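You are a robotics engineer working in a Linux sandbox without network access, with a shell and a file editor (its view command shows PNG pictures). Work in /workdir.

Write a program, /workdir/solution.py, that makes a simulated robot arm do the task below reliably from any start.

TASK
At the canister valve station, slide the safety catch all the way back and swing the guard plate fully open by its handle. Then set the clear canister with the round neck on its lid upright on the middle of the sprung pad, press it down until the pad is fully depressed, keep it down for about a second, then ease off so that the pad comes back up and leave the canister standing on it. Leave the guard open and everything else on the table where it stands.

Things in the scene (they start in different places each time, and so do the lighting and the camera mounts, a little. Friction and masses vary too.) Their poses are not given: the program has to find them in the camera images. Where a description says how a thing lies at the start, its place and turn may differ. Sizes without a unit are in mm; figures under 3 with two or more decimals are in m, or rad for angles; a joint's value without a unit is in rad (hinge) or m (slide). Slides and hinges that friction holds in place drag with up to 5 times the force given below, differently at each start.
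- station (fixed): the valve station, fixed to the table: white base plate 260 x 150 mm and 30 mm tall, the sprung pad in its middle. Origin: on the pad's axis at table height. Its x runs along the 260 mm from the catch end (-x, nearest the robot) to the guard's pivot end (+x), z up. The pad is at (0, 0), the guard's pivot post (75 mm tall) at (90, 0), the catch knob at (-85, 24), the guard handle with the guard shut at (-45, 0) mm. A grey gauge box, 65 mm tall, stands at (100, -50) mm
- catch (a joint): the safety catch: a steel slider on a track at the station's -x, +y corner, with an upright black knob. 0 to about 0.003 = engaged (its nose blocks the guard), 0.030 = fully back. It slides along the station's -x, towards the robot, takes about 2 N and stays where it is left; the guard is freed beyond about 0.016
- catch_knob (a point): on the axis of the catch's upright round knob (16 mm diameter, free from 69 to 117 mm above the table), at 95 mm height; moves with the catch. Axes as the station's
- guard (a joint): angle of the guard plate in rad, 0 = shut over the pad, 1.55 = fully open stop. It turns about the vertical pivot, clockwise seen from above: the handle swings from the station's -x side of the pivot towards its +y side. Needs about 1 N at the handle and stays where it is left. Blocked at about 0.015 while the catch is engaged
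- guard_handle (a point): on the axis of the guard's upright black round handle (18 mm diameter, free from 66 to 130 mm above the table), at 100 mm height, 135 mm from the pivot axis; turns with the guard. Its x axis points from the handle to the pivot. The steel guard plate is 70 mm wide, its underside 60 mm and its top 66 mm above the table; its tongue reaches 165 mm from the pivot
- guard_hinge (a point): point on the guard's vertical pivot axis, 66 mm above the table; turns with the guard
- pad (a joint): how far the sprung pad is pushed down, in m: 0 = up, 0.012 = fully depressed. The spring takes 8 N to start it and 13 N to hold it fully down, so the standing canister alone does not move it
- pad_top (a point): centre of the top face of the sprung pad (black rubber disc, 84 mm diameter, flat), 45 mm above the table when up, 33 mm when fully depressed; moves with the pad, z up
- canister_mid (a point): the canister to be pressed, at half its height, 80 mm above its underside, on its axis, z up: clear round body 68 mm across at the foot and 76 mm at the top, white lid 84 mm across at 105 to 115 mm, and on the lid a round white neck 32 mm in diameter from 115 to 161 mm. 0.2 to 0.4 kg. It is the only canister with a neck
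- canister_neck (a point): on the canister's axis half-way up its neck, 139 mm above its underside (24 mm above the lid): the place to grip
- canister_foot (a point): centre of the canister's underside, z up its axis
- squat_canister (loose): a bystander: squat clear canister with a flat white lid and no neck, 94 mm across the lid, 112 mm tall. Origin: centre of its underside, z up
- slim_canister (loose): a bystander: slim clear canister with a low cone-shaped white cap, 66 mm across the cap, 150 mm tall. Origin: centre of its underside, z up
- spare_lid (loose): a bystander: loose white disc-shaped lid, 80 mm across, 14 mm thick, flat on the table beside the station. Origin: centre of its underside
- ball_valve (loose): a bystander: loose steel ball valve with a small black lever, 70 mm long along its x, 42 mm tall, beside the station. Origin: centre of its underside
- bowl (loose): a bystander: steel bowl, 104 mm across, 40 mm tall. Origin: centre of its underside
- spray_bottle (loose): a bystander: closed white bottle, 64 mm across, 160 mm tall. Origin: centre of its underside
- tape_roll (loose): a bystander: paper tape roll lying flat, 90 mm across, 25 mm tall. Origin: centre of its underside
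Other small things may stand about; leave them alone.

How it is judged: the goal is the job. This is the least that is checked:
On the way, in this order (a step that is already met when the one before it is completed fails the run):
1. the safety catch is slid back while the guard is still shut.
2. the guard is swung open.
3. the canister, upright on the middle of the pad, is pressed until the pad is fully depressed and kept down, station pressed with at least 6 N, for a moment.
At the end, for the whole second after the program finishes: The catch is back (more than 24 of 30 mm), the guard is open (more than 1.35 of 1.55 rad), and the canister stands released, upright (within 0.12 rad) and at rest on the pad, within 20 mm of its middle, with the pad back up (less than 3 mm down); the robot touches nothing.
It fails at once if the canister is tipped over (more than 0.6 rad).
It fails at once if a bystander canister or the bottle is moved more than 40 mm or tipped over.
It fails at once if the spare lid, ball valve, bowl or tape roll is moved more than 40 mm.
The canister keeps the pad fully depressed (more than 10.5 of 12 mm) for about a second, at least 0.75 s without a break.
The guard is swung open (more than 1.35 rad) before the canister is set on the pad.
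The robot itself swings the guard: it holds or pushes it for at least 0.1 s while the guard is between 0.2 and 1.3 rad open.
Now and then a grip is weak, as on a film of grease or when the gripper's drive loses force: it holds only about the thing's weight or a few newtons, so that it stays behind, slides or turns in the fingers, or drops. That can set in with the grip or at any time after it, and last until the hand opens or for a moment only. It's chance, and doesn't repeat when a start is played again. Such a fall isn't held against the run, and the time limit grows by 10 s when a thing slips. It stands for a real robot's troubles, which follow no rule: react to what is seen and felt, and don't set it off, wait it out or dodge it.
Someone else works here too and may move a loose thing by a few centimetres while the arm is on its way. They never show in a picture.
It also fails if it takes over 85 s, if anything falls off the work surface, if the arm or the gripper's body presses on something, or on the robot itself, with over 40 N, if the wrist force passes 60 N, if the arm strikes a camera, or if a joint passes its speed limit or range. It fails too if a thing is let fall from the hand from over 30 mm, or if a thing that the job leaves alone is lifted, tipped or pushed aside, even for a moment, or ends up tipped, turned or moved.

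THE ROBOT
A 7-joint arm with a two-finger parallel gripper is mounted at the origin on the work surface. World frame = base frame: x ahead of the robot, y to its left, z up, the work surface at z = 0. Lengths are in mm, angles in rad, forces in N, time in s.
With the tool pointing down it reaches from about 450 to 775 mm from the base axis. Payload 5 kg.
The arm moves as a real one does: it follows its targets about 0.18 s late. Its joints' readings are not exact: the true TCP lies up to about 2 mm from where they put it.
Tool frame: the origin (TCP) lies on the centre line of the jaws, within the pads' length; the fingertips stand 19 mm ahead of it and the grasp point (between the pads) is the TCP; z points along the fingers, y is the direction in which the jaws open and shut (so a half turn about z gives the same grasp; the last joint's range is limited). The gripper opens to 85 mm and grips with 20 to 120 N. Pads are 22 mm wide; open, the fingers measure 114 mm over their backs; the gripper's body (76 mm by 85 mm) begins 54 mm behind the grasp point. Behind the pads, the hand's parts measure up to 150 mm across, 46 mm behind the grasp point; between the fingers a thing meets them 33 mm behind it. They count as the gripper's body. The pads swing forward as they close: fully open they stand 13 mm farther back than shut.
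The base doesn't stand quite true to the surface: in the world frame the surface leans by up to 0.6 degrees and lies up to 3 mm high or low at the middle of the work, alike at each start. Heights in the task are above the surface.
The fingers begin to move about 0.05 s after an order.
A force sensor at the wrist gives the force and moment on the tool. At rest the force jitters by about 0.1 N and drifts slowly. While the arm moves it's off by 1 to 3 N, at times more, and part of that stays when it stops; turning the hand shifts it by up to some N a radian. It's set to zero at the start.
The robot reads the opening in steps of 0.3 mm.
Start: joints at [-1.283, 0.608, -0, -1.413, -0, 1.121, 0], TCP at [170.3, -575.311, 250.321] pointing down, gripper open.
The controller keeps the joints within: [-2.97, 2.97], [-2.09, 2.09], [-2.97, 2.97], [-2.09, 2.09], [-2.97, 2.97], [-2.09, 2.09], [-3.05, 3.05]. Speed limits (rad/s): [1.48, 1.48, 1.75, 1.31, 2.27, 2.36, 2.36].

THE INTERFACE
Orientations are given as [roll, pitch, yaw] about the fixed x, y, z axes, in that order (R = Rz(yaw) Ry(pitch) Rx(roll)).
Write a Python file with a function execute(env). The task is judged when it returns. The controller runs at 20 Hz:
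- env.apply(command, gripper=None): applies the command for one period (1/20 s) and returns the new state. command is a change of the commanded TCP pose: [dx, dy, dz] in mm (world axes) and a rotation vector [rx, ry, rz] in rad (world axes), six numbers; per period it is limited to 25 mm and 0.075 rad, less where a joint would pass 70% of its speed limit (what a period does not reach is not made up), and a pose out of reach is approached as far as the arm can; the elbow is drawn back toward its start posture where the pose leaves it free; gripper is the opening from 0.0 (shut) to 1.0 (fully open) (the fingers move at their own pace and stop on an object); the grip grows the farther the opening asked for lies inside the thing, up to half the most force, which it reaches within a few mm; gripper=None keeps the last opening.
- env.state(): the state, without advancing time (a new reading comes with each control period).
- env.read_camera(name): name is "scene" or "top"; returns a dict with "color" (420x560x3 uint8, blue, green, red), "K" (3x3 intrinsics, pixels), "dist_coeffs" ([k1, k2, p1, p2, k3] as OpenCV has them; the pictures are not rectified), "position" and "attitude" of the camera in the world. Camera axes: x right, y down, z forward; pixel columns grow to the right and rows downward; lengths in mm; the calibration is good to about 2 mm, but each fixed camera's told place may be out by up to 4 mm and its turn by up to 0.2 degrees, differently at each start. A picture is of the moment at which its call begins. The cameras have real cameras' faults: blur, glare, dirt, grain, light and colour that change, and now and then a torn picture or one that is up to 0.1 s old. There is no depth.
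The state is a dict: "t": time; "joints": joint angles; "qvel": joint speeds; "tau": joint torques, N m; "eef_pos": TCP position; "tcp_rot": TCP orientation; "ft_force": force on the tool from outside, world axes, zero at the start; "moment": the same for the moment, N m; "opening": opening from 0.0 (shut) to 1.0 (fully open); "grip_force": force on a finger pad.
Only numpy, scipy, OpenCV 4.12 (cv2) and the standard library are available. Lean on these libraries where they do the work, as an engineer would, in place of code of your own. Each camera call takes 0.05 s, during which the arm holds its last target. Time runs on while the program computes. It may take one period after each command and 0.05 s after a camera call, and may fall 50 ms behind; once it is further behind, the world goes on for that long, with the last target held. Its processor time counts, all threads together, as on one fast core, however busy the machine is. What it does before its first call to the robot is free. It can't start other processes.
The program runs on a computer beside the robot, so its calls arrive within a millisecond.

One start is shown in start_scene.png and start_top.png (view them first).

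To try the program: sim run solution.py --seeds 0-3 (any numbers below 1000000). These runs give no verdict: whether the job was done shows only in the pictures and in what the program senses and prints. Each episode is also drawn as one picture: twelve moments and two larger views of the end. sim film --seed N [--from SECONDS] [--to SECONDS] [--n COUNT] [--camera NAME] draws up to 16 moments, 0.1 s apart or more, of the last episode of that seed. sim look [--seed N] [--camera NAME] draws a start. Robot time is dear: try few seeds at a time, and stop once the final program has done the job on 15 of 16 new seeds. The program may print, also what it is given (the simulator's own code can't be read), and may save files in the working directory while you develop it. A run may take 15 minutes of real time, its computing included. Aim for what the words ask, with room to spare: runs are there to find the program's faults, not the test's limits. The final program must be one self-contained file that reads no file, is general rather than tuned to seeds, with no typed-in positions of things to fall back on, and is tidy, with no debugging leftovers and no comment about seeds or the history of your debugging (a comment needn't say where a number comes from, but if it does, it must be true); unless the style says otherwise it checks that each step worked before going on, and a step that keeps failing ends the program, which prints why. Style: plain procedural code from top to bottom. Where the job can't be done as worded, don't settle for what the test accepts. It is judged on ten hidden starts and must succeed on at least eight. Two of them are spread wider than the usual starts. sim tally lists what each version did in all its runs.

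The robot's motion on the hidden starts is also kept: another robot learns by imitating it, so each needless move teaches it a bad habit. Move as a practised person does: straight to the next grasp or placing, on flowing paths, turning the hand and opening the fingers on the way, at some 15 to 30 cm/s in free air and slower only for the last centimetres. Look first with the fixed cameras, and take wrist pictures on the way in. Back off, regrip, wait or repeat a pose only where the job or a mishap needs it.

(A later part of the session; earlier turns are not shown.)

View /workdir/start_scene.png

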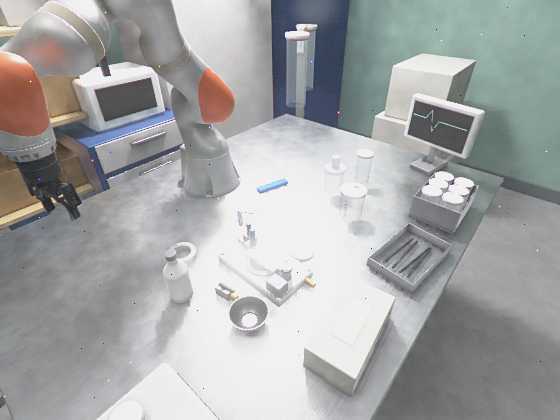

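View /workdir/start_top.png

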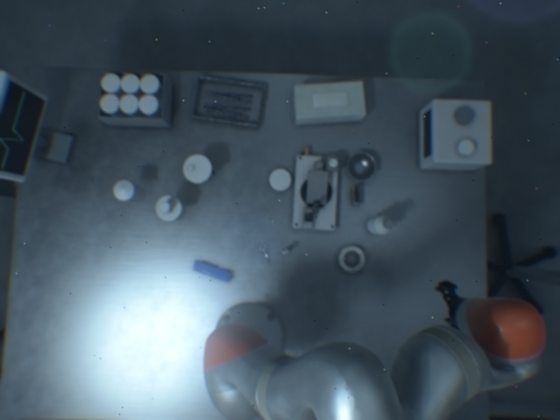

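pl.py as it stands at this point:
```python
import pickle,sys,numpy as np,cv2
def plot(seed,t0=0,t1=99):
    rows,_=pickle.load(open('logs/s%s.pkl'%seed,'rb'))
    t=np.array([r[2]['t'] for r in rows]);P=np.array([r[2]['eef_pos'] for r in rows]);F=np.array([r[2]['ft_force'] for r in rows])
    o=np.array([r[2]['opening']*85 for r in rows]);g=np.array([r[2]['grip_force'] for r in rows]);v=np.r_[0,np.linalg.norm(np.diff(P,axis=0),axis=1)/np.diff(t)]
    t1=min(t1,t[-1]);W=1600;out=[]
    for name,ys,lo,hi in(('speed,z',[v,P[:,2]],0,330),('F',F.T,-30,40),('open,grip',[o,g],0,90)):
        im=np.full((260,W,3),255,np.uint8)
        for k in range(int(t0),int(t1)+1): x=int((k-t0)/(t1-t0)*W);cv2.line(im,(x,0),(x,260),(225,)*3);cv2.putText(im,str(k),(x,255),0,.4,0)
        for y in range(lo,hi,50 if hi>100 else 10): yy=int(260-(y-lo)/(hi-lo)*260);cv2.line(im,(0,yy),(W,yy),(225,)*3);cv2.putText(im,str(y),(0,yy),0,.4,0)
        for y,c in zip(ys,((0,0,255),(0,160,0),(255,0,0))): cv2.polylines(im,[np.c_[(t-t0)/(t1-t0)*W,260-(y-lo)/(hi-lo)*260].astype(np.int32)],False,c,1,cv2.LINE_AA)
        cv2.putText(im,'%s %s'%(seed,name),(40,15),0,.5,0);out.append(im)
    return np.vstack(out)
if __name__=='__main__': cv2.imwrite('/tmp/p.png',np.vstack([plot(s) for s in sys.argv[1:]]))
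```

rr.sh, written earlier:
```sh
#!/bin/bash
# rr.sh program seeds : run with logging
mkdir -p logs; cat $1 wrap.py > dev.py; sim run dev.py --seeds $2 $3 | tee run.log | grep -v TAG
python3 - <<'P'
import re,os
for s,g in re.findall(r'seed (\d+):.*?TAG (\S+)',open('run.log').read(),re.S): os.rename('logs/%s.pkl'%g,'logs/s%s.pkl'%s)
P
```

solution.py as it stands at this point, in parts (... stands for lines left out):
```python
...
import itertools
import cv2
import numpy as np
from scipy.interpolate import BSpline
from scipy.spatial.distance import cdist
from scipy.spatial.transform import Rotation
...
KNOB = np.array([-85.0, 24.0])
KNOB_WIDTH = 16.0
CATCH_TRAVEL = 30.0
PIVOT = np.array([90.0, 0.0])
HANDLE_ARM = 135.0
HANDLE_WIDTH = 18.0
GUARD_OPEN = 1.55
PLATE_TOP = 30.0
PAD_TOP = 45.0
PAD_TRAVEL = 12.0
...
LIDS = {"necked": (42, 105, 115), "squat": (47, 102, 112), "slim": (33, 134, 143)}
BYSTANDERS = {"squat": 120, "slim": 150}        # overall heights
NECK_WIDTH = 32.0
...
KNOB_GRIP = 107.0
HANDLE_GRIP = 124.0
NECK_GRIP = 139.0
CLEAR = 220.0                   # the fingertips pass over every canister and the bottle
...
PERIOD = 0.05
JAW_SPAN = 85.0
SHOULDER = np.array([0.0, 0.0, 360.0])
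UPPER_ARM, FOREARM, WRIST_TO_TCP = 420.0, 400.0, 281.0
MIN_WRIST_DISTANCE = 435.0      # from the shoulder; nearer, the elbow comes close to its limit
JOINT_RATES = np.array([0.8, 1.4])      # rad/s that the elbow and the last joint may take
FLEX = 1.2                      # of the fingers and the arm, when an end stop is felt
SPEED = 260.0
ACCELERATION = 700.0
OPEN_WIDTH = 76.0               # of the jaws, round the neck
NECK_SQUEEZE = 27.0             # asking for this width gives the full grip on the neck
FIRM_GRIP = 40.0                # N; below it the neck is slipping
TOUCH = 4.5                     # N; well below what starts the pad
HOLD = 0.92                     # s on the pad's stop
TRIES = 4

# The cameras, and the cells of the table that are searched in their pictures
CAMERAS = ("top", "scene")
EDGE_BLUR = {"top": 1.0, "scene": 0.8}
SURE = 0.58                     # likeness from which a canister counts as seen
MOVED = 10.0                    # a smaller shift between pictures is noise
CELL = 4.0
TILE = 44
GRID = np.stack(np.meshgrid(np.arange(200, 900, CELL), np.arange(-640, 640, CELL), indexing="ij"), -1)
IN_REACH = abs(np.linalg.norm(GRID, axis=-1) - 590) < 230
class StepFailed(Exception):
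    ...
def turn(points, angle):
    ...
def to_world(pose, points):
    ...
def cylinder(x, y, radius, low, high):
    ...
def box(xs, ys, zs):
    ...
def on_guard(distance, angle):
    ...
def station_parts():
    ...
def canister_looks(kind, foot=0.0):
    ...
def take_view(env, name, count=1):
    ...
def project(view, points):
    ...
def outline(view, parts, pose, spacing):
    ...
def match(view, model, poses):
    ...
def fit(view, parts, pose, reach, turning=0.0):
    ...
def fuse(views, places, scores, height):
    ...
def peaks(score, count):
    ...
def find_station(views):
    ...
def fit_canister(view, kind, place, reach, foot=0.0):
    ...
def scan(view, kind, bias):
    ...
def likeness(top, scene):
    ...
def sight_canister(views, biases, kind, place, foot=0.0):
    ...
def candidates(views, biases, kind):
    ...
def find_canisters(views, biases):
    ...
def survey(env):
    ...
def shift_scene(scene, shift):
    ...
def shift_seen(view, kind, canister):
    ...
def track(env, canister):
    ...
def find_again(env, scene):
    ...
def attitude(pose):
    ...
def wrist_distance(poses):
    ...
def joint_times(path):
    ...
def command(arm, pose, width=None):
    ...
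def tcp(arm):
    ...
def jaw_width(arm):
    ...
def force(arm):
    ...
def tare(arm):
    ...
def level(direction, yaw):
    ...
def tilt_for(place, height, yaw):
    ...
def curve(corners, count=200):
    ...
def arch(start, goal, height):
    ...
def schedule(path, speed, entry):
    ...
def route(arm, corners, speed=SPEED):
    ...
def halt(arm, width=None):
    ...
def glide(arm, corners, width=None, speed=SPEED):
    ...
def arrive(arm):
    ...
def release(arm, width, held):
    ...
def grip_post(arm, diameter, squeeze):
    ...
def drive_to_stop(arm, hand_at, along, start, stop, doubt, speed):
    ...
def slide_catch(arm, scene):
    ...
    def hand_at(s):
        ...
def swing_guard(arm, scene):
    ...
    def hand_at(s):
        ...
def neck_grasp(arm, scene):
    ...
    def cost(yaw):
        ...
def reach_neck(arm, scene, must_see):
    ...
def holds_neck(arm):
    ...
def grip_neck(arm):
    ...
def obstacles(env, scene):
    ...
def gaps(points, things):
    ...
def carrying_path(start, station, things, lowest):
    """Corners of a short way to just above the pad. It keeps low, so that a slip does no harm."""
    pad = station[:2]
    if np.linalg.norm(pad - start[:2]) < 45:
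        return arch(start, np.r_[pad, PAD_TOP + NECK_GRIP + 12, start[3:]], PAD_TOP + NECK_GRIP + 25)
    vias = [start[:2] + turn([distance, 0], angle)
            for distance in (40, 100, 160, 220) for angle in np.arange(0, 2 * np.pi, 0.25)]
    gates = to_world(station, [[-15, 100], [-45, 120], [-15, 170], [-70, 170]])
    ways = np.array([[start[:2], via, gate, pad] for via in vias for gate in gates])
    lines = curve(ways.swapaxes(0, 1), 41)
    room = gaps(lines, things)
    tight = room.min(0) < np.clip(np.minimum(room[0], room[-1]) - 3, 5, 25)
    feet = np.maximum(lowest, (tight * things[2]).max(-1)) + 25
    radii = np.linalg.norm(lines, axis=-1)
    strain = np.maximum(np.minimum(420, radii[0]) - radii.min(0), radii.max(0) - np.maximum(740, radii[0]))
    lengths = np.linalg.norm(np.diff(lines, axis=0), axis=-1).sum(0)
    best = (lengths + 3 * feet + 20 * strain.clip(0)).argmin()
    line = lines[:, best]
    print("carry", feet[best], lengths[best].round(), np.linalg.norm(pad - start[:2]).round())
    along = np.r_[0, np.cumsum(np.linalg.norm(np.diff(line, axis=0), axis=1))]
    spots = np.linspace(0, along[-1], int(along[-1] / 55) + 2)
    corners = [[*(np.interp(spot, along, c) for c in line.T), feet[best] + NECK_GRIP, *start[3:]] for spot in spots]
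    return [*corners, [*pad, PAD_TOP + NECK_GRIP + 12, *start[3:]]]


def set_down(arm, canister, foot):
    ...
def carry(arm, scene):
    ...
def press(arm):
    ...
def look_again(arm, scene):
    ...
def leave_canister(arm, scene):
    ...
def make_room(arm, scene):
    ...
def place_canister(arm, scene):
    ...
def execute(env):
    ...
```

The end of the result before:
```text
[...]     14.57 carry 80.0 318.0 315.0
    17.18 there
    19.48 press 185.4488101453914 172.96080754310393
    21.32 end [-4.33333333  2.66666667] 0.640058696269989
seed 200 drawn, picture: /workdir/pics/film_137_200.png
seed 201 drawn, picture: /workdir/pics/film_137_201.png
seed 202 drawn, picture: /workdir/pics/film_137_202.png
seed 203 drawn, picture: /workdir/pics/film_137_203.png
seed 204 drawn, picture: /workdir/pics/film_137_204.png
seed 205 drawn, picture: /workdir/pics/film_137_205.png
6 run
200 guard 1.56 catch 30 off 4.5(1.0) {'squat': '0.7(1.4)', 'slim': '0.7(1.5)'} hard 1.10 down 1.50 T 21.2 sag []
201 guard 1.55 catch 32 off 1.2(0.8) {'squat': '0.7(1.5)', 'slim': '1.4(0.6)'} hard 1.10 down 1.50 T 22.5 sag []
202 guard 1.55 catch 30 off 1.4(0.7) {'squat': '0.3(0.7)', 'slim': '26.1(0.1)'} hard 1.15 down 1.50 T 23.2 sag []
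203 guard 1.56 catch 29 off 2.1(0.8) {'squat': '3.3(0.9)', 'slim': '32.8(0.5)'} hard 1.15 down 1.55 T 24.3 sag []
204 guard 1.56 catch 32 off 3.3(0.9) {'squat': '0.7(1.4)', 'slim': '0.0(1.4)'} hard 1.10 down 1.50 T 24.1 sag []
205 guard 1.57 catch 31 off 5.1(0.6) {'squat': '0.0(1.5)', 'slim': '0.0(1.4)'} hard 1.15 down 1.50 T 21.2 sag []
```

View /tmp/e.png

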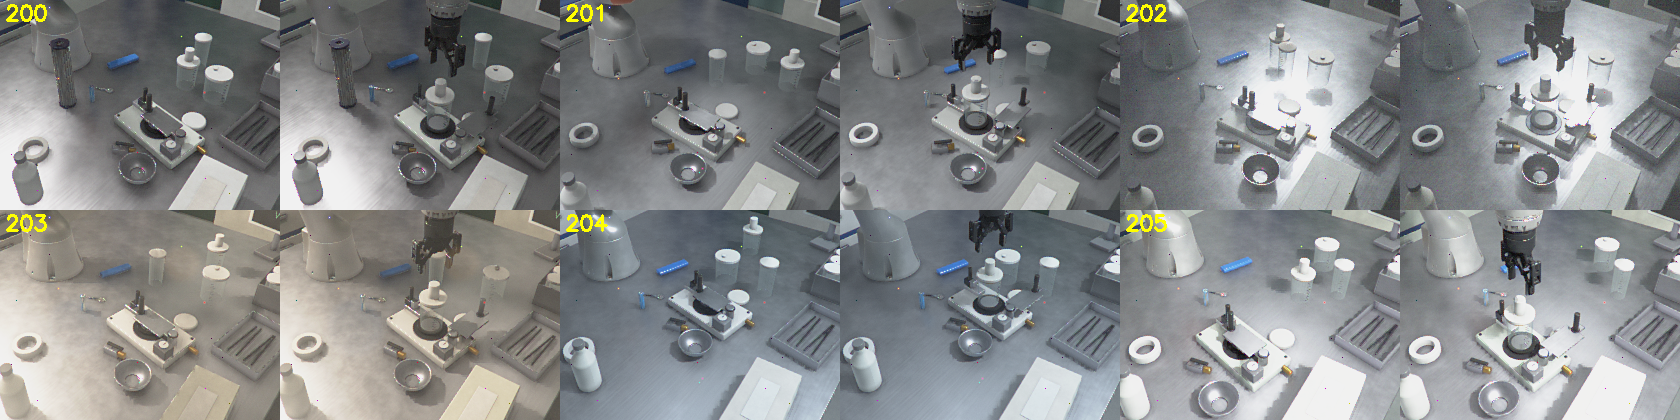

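```bash
cd /workdir; sed -i 's/^HOLD = 0.92 /HOLD = 0.82 /' solution.py; cat > fault.py <<'E'

_plain = execute
class _Loose:
    def __init__(s, env): s.env=env; s.want=85; s.on=None; s.todo=list(FAULTS); s.p0=None
    def state(s): return s.env.state()
    def read_camera(s,n): return s.env.read_camera(n)
    def apply(s,c,gripper=None):
        st=s.env.state(); p=np.array(st['eef_pos'])
        if gripper is not None: s.want=gripper*85
        neck=abs(s.want-27)<.01
        if neck and s.p0 is None: s.p0=p
        if not neck: s.p0=None
        if s.on and s.want>37: s.on=None
        if s.todo and not s.on:
            k,w,d=s.todo[0]
            if (k=='knob' and abs(s.want-14)<.01 and np.linalg.norm(c[:3])>d) or (k=='handle' and abs(s.want-17.4)<.01 and np.linalg.norm(c[:3])>d) or (k=='carry' and neck and np.linalg.norm((p-s.p0)[:2])>d) or (k=='press' and neck and st['ft_force'][2]>d and p[2]>170):
                s.on=w; s.todo.pop(0); print('LOOSE',k,p.round())
        return s.env.apply(c,max(s.on or 0,s.want)/85)
def execute(env): _plain(_Loose(env))
E
t(){ (cat solution.py; echo "FAULTS=$2"; cat fault.py) > f.py; ./rr.sh f.py $1 | grep -v '\] \(True\|False\) \['; }
t 200 "[('knob',15.55,0.5),('handle',24,7),('carry',31.8,30),('press',31.6,6)]"; t 201 "[('knob',15.55,3),('carry',34,130)]"; t 205 "[('carry',31.72,200)]"; python3 ev.py 200 201 205; python3 pl.py 200 201
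```

View /tmp/p.png

```text
seed 200: ran (19.81 s, 0.61 s of it while the program computed)
  peaks (forces smoothed over 0.04 s; joint_speed as a share of its limit): {'wrist_N': 21.83, 'joint_speed': 0.52}
  printed:
     0.73 [ 5.7285e+02 -9.9970e+01 -1.6000e-01] {'necked': (array([506., 171.]), np.float64(1.86)), 'squat': (array([625., 176.]), np.float64(2.81)), 'slim': (array([479., 318.]), np.float64(2.98))}
     5.48 LOOSE knob [493. -62. 107.]
     6.68 catch True 29.3635056
     8.78 LOOSE handle [531. -79. 124.]
    11.28 guard True 6.596238417920006
    11.28 [ 5.7294e+02 -9.9400e+01 -1.6000e-01]
    14.78 carry 80.0 279.0 279.0
    15.68 LOOSE carry [515. 141. 217.]
    15.98 lost
    18.31 Stopped: the canister is not seen standing upright
seed 200 drawn, picture: /workdir/pics/film_138_200.png
1 run
seed 201: ran (20.42 s, 0.62 s of it while the program computed)
  peaks (forces smoothed over 0.04 s; joint_speed as a share of its limit): {'wrist_N': 17.07, 'joint_speed': 0.54}
  printed:
     0.78 [ 5.1088e+02 -9.7840e+01  4.0000e-02] {'necked': (array([626., 311.]), np.float64(1.85)), 'squat': (array([471., 329.]), np.float64(2.99)), 'slim': (array([407., 147.]), np.float64(2.92))}
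     5.88 LOOSE knob [425. -80. 107.]
     6.73 catch True 28.693193100000002
    11.08 guard True 1.5962384179200058
    11.08 [ 5.0995e+02 -9.9940e+01  4.0000e-02]
    15.03 carry 80.0 447.0 424.0
    16.43 LOOSE carry [565. 193. 219.]
    16.53 lost
    18.92 Stopped: the canister is not seen standing upright
seed 201 drawn, picture: /workdir/pics/film_139_201.png
1 run
seed 205: ran (24.77 s, 0.47 s of it while the program computed)
  peaks (forces smoothed over 0.04 s; joint_speed as a share of its limit): {'wrist_N': 26.69, 'joint_speed': 0.53}; upsets: ['canister was moved 21 mm at 12.5 s']
  printed:
     0.78 [ 5.3940e+02 -2.1383e+02 -1.5000e-01] {'necked': (array([543., 122.]), np.float64(1.68)), 'squat': (array([509., 363.]), np.float64(2.97)), 'slim': (array([643., 219.]), np.float64(2.74))}
     6.53 catch True 29.8237914
    10.97 guard True 4.596238417920006
    10.97 [ 5.4076e+02 -2.1612e+02 -1.5000e-01]
    14.57 carry 80.0 318.0 315.0
    16.38 LOOSE carry [ 527. -110.  219.]
    17.77 set down
    19.02 there
    21.43 press 185.43607738547698 172.04527784336992
    23.27 end [-4.          2.33333333] 0.6307569742202759
seed 205 drawn, picture: /workdir/pics/film_140_205.png
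1 run
200 guard 1.57 catch 30 off 20.1(0.1) {'squat': '3.3(1.4)', 'slim': '0.7(1.5)'} hard 0.00  T 17.8 sag [8.9, 15.8]
201 guard 1.55 catch 32 off 28.4(0.2) {'squat': '0.9(1.5)', 'slim': '0.3(1.4)'} hard 0.00  T 18.5 sag [6.0]
205 guard 1.57 catch 31 off 4.8(0.6) {'squat': '0.5(1.5)', 'slim': '0.0(1.5)'} hard 1.00 down 1.40 T 23.1 sag [16.5]
```

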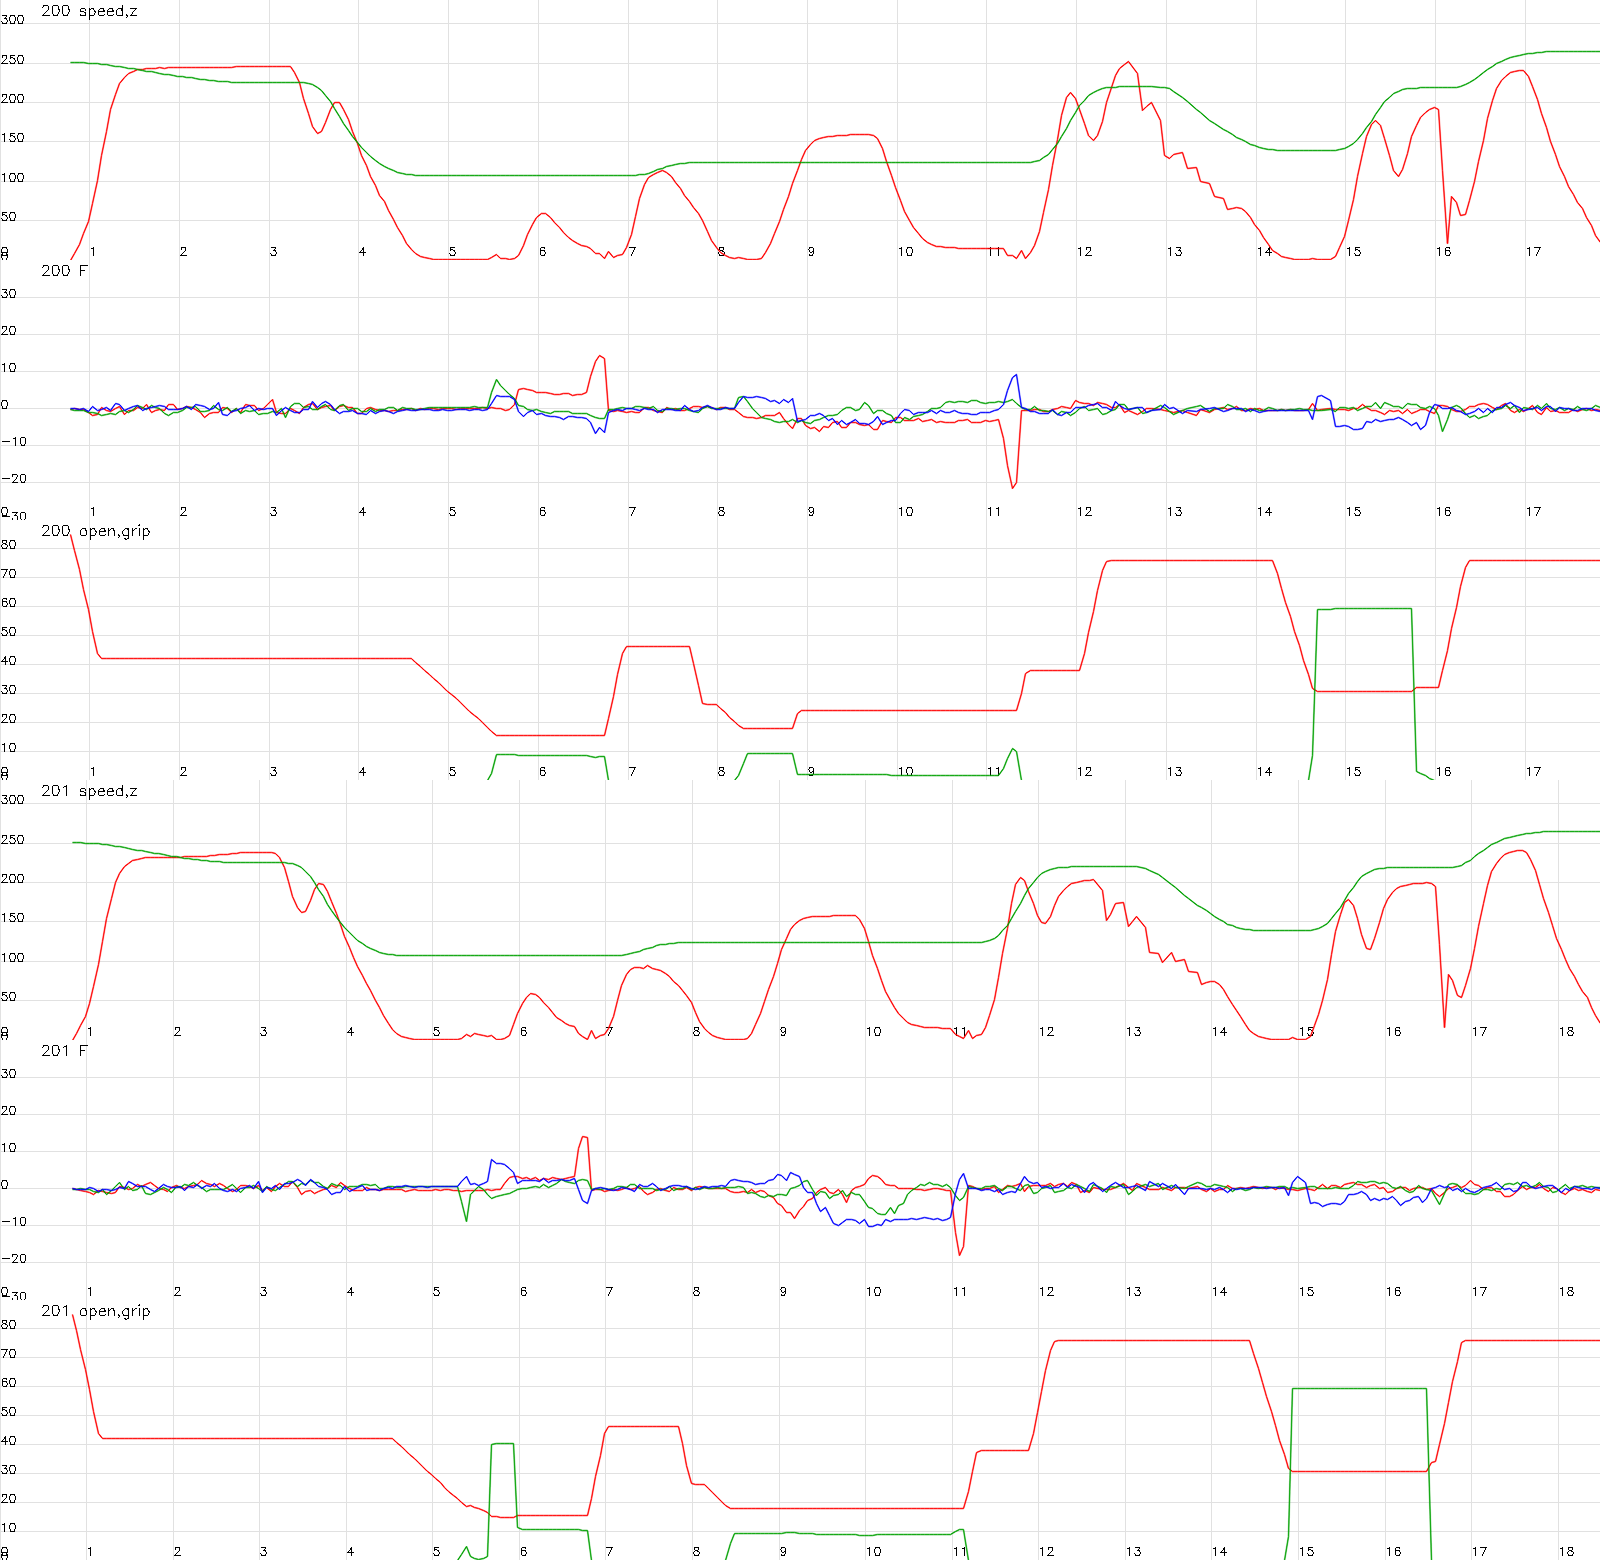

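```bash
cd /workdir; sim film --seed 200 --from 15.5 --to 17 --n 12; sim film --seed 201 --from 16.3 --to 17.8 --n 12; python3 ev.py 200 201 205 >/dev/null; ls pics | grep part
```

View /tmp/e.png

```text
picture: /workdir/pics/part_1_200.png
picture: /workdir/pics/part_2_201.png
part_0_2.png
part_1_200.png
part_2_201.png
```

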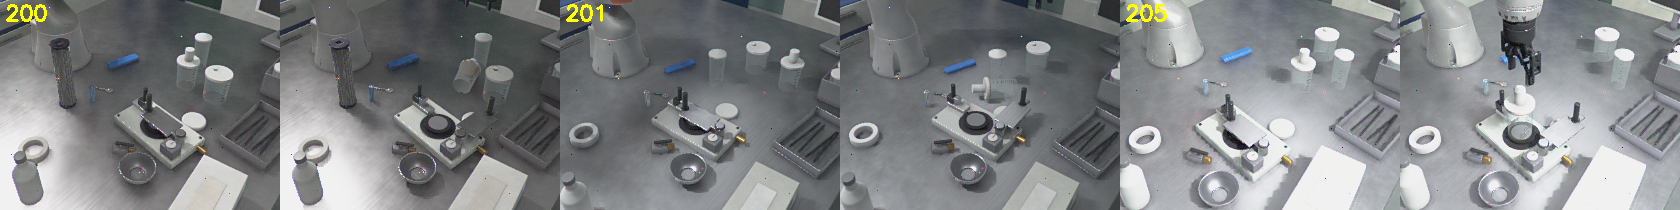

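View /workdir/pics/part_1_200.png

View /workdir/pics/part_2_201.png

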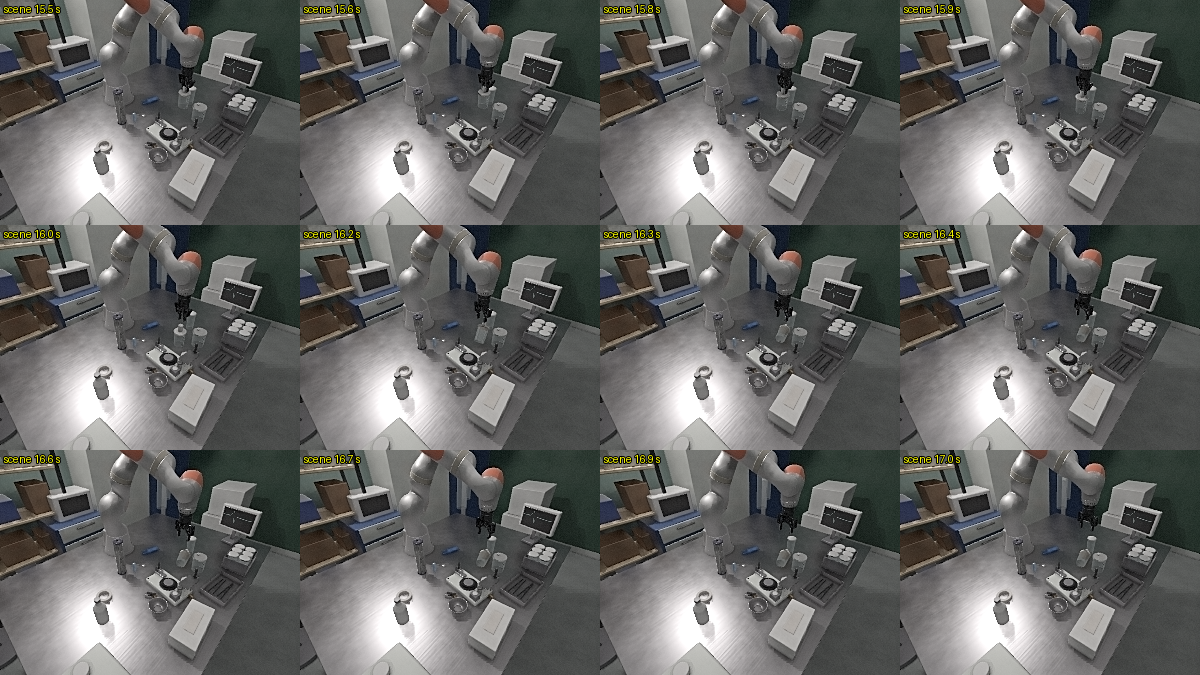

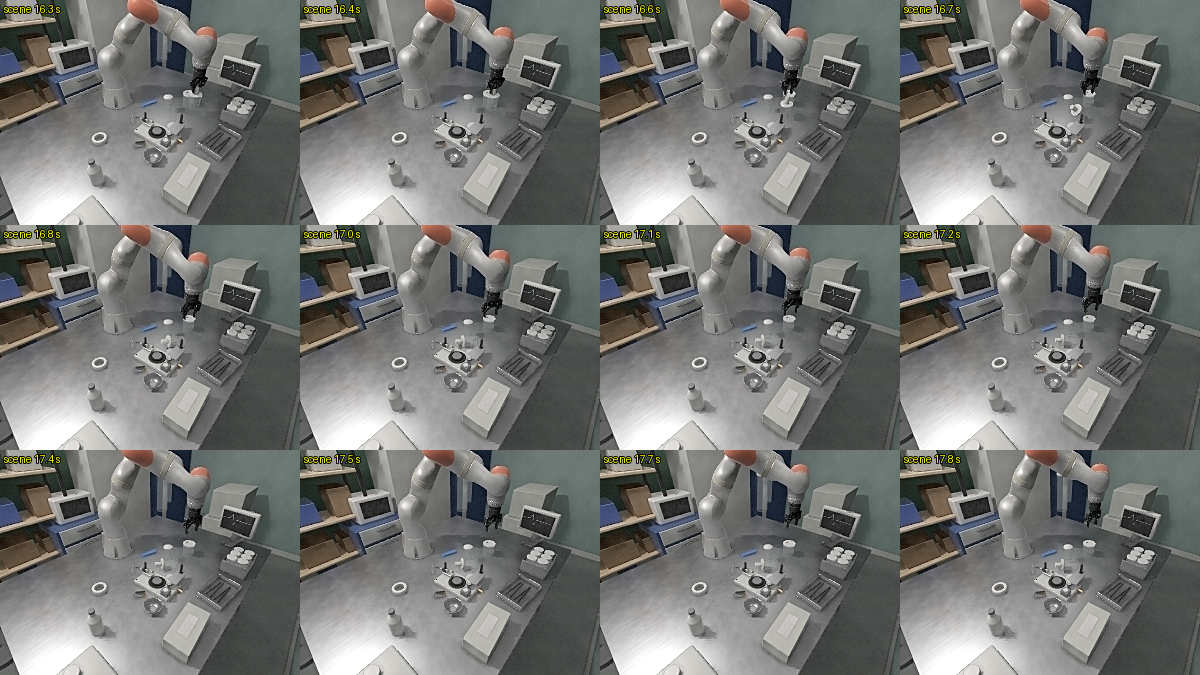

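```bash
cd /workdir; sed -i 's/np.maximum(740, radii\[0\])/np.maximum(690, radii[0])/' solution.py
t(){ (cat solution.py; echo "FAULTS=$2"; cat fault.py) > f.py; ./rr.sh f.py $1 | grep -v '\] \(True\|False\) \['; }
t 203 "[('knob',15.85,0.5),('carry',31.76,90),('press',31.65,3)]"; t 200 "[('knob',15.88,3),('carry',33,-1)]"; python3 ev.py 203 200; python3 pl.py 203 200
```

View /tmp/p.png

```text
seed 203: ran (30.22 s, 0.47 s of it while the program computed)
  peaks (forces smoothed over 0.04 s; joint_speed as a share of its limit): {'wrist_N': 20.44, 'joint_speed': 0.52}; upsets: ['canister was moved 23 mm at 16.5 s']
  printed:
     0.77 [ 5.5396e+02 -6.5030e+01 -1.3000e-01] {'necked': (array([520., 432.]), np.float64(1.61)), 'squat': (array([605., 251.]), np.float64(2.45)), 'slim': (array([394., 185.]), np.float64(2.49))}
     5.82 LOOSE knob [472. -35. 107.]
     6.32 catch False 13.9861875
     9.32 catch True 26.265732624115
    13.62 guard True 2.5962384179200058
    13.62 [ 5.5433e+02 -6.9170e+01 -1.3000e-01]
    18.72 carry 80.0 527.0 521.0
    19.92 LOOSE carry [494. 358. 219.]
    21.22 set down
    21.72 carry 80.0 380.0 379.0
    24.62 there
    25.17 LOOSE press [554. -69. 184.]
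    26.87 press 185.43605997378936 172.35375568949496
    28.72 end [-0.66666667  2.        ] 0.7893950939178467
seed 203 drawn, picture: /workdir/pics/film_141_203.png
1 run
seed 200: ran (30.97 s, 0.67 s of it while the program computed)
  peaks (forces smoothed over 0.04 s; joint_speed as a share of its limit): {'wrist_N': 21.9, 'joint_speed': 0.52}
  printed:
     0.76 [ 5.7285e+02 -9.9970e+01 -1.6000e-01] {'necked': (array([506., 171.]), np.float64(1.86)), 'squat': (array([625., 176.]), np.float64(2.81)), 'slim': (array([479., 318.]), np.float64(2.98))}
     5.81 LOOSE knob [493. -62. 107.]
     6.21 catch False 16.916625000000003
     9.21 catch True 26.950271530740004
    13.61 guard True 4.096238417920006
    13.61 [ 5.7388e+02 -9.9550e+01 -1.6000e-01]
    16.96 LOOSE carry [507. 172. 139.]
    17.11 missed
    19.72 again {'place': array([506.47748738, 171.30941151]), 'foot': 0.0, 'seen': array([[503.45487649, 169.21540759],
           [506.78820982, 173.88207425]]), 'scores': array([1.05255389, 1.04566133]), 'likeness': np.float64(1.9117349493547777)}
    22.97 carry 80.0 279.0 279.0
    25.42 there
    27.62 press 185.38686192684892 172.8276121549205
    29.47 end [-3.33333333  3.33333333] 0.9719502329826355
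seed 200 drawn, picture: /workdir/pics/film_142_200.png
1 run
203 guard 1.56 catch 30 off 2.1(0.8) {'squat': '3.3(0.9)', 'slim': '37.1(0.5)'} hard 1.00 down 1.35 T 28.6 sag [5.9, 20.0, 25.3]
200 guard 1.56 catch 30 off 4.7(1.0) {'squat': '0.7(1.4)', 'slim': '0.7(1.5)'} hard 1.00 down 1.40 T 29.3 sag [5.9]
```

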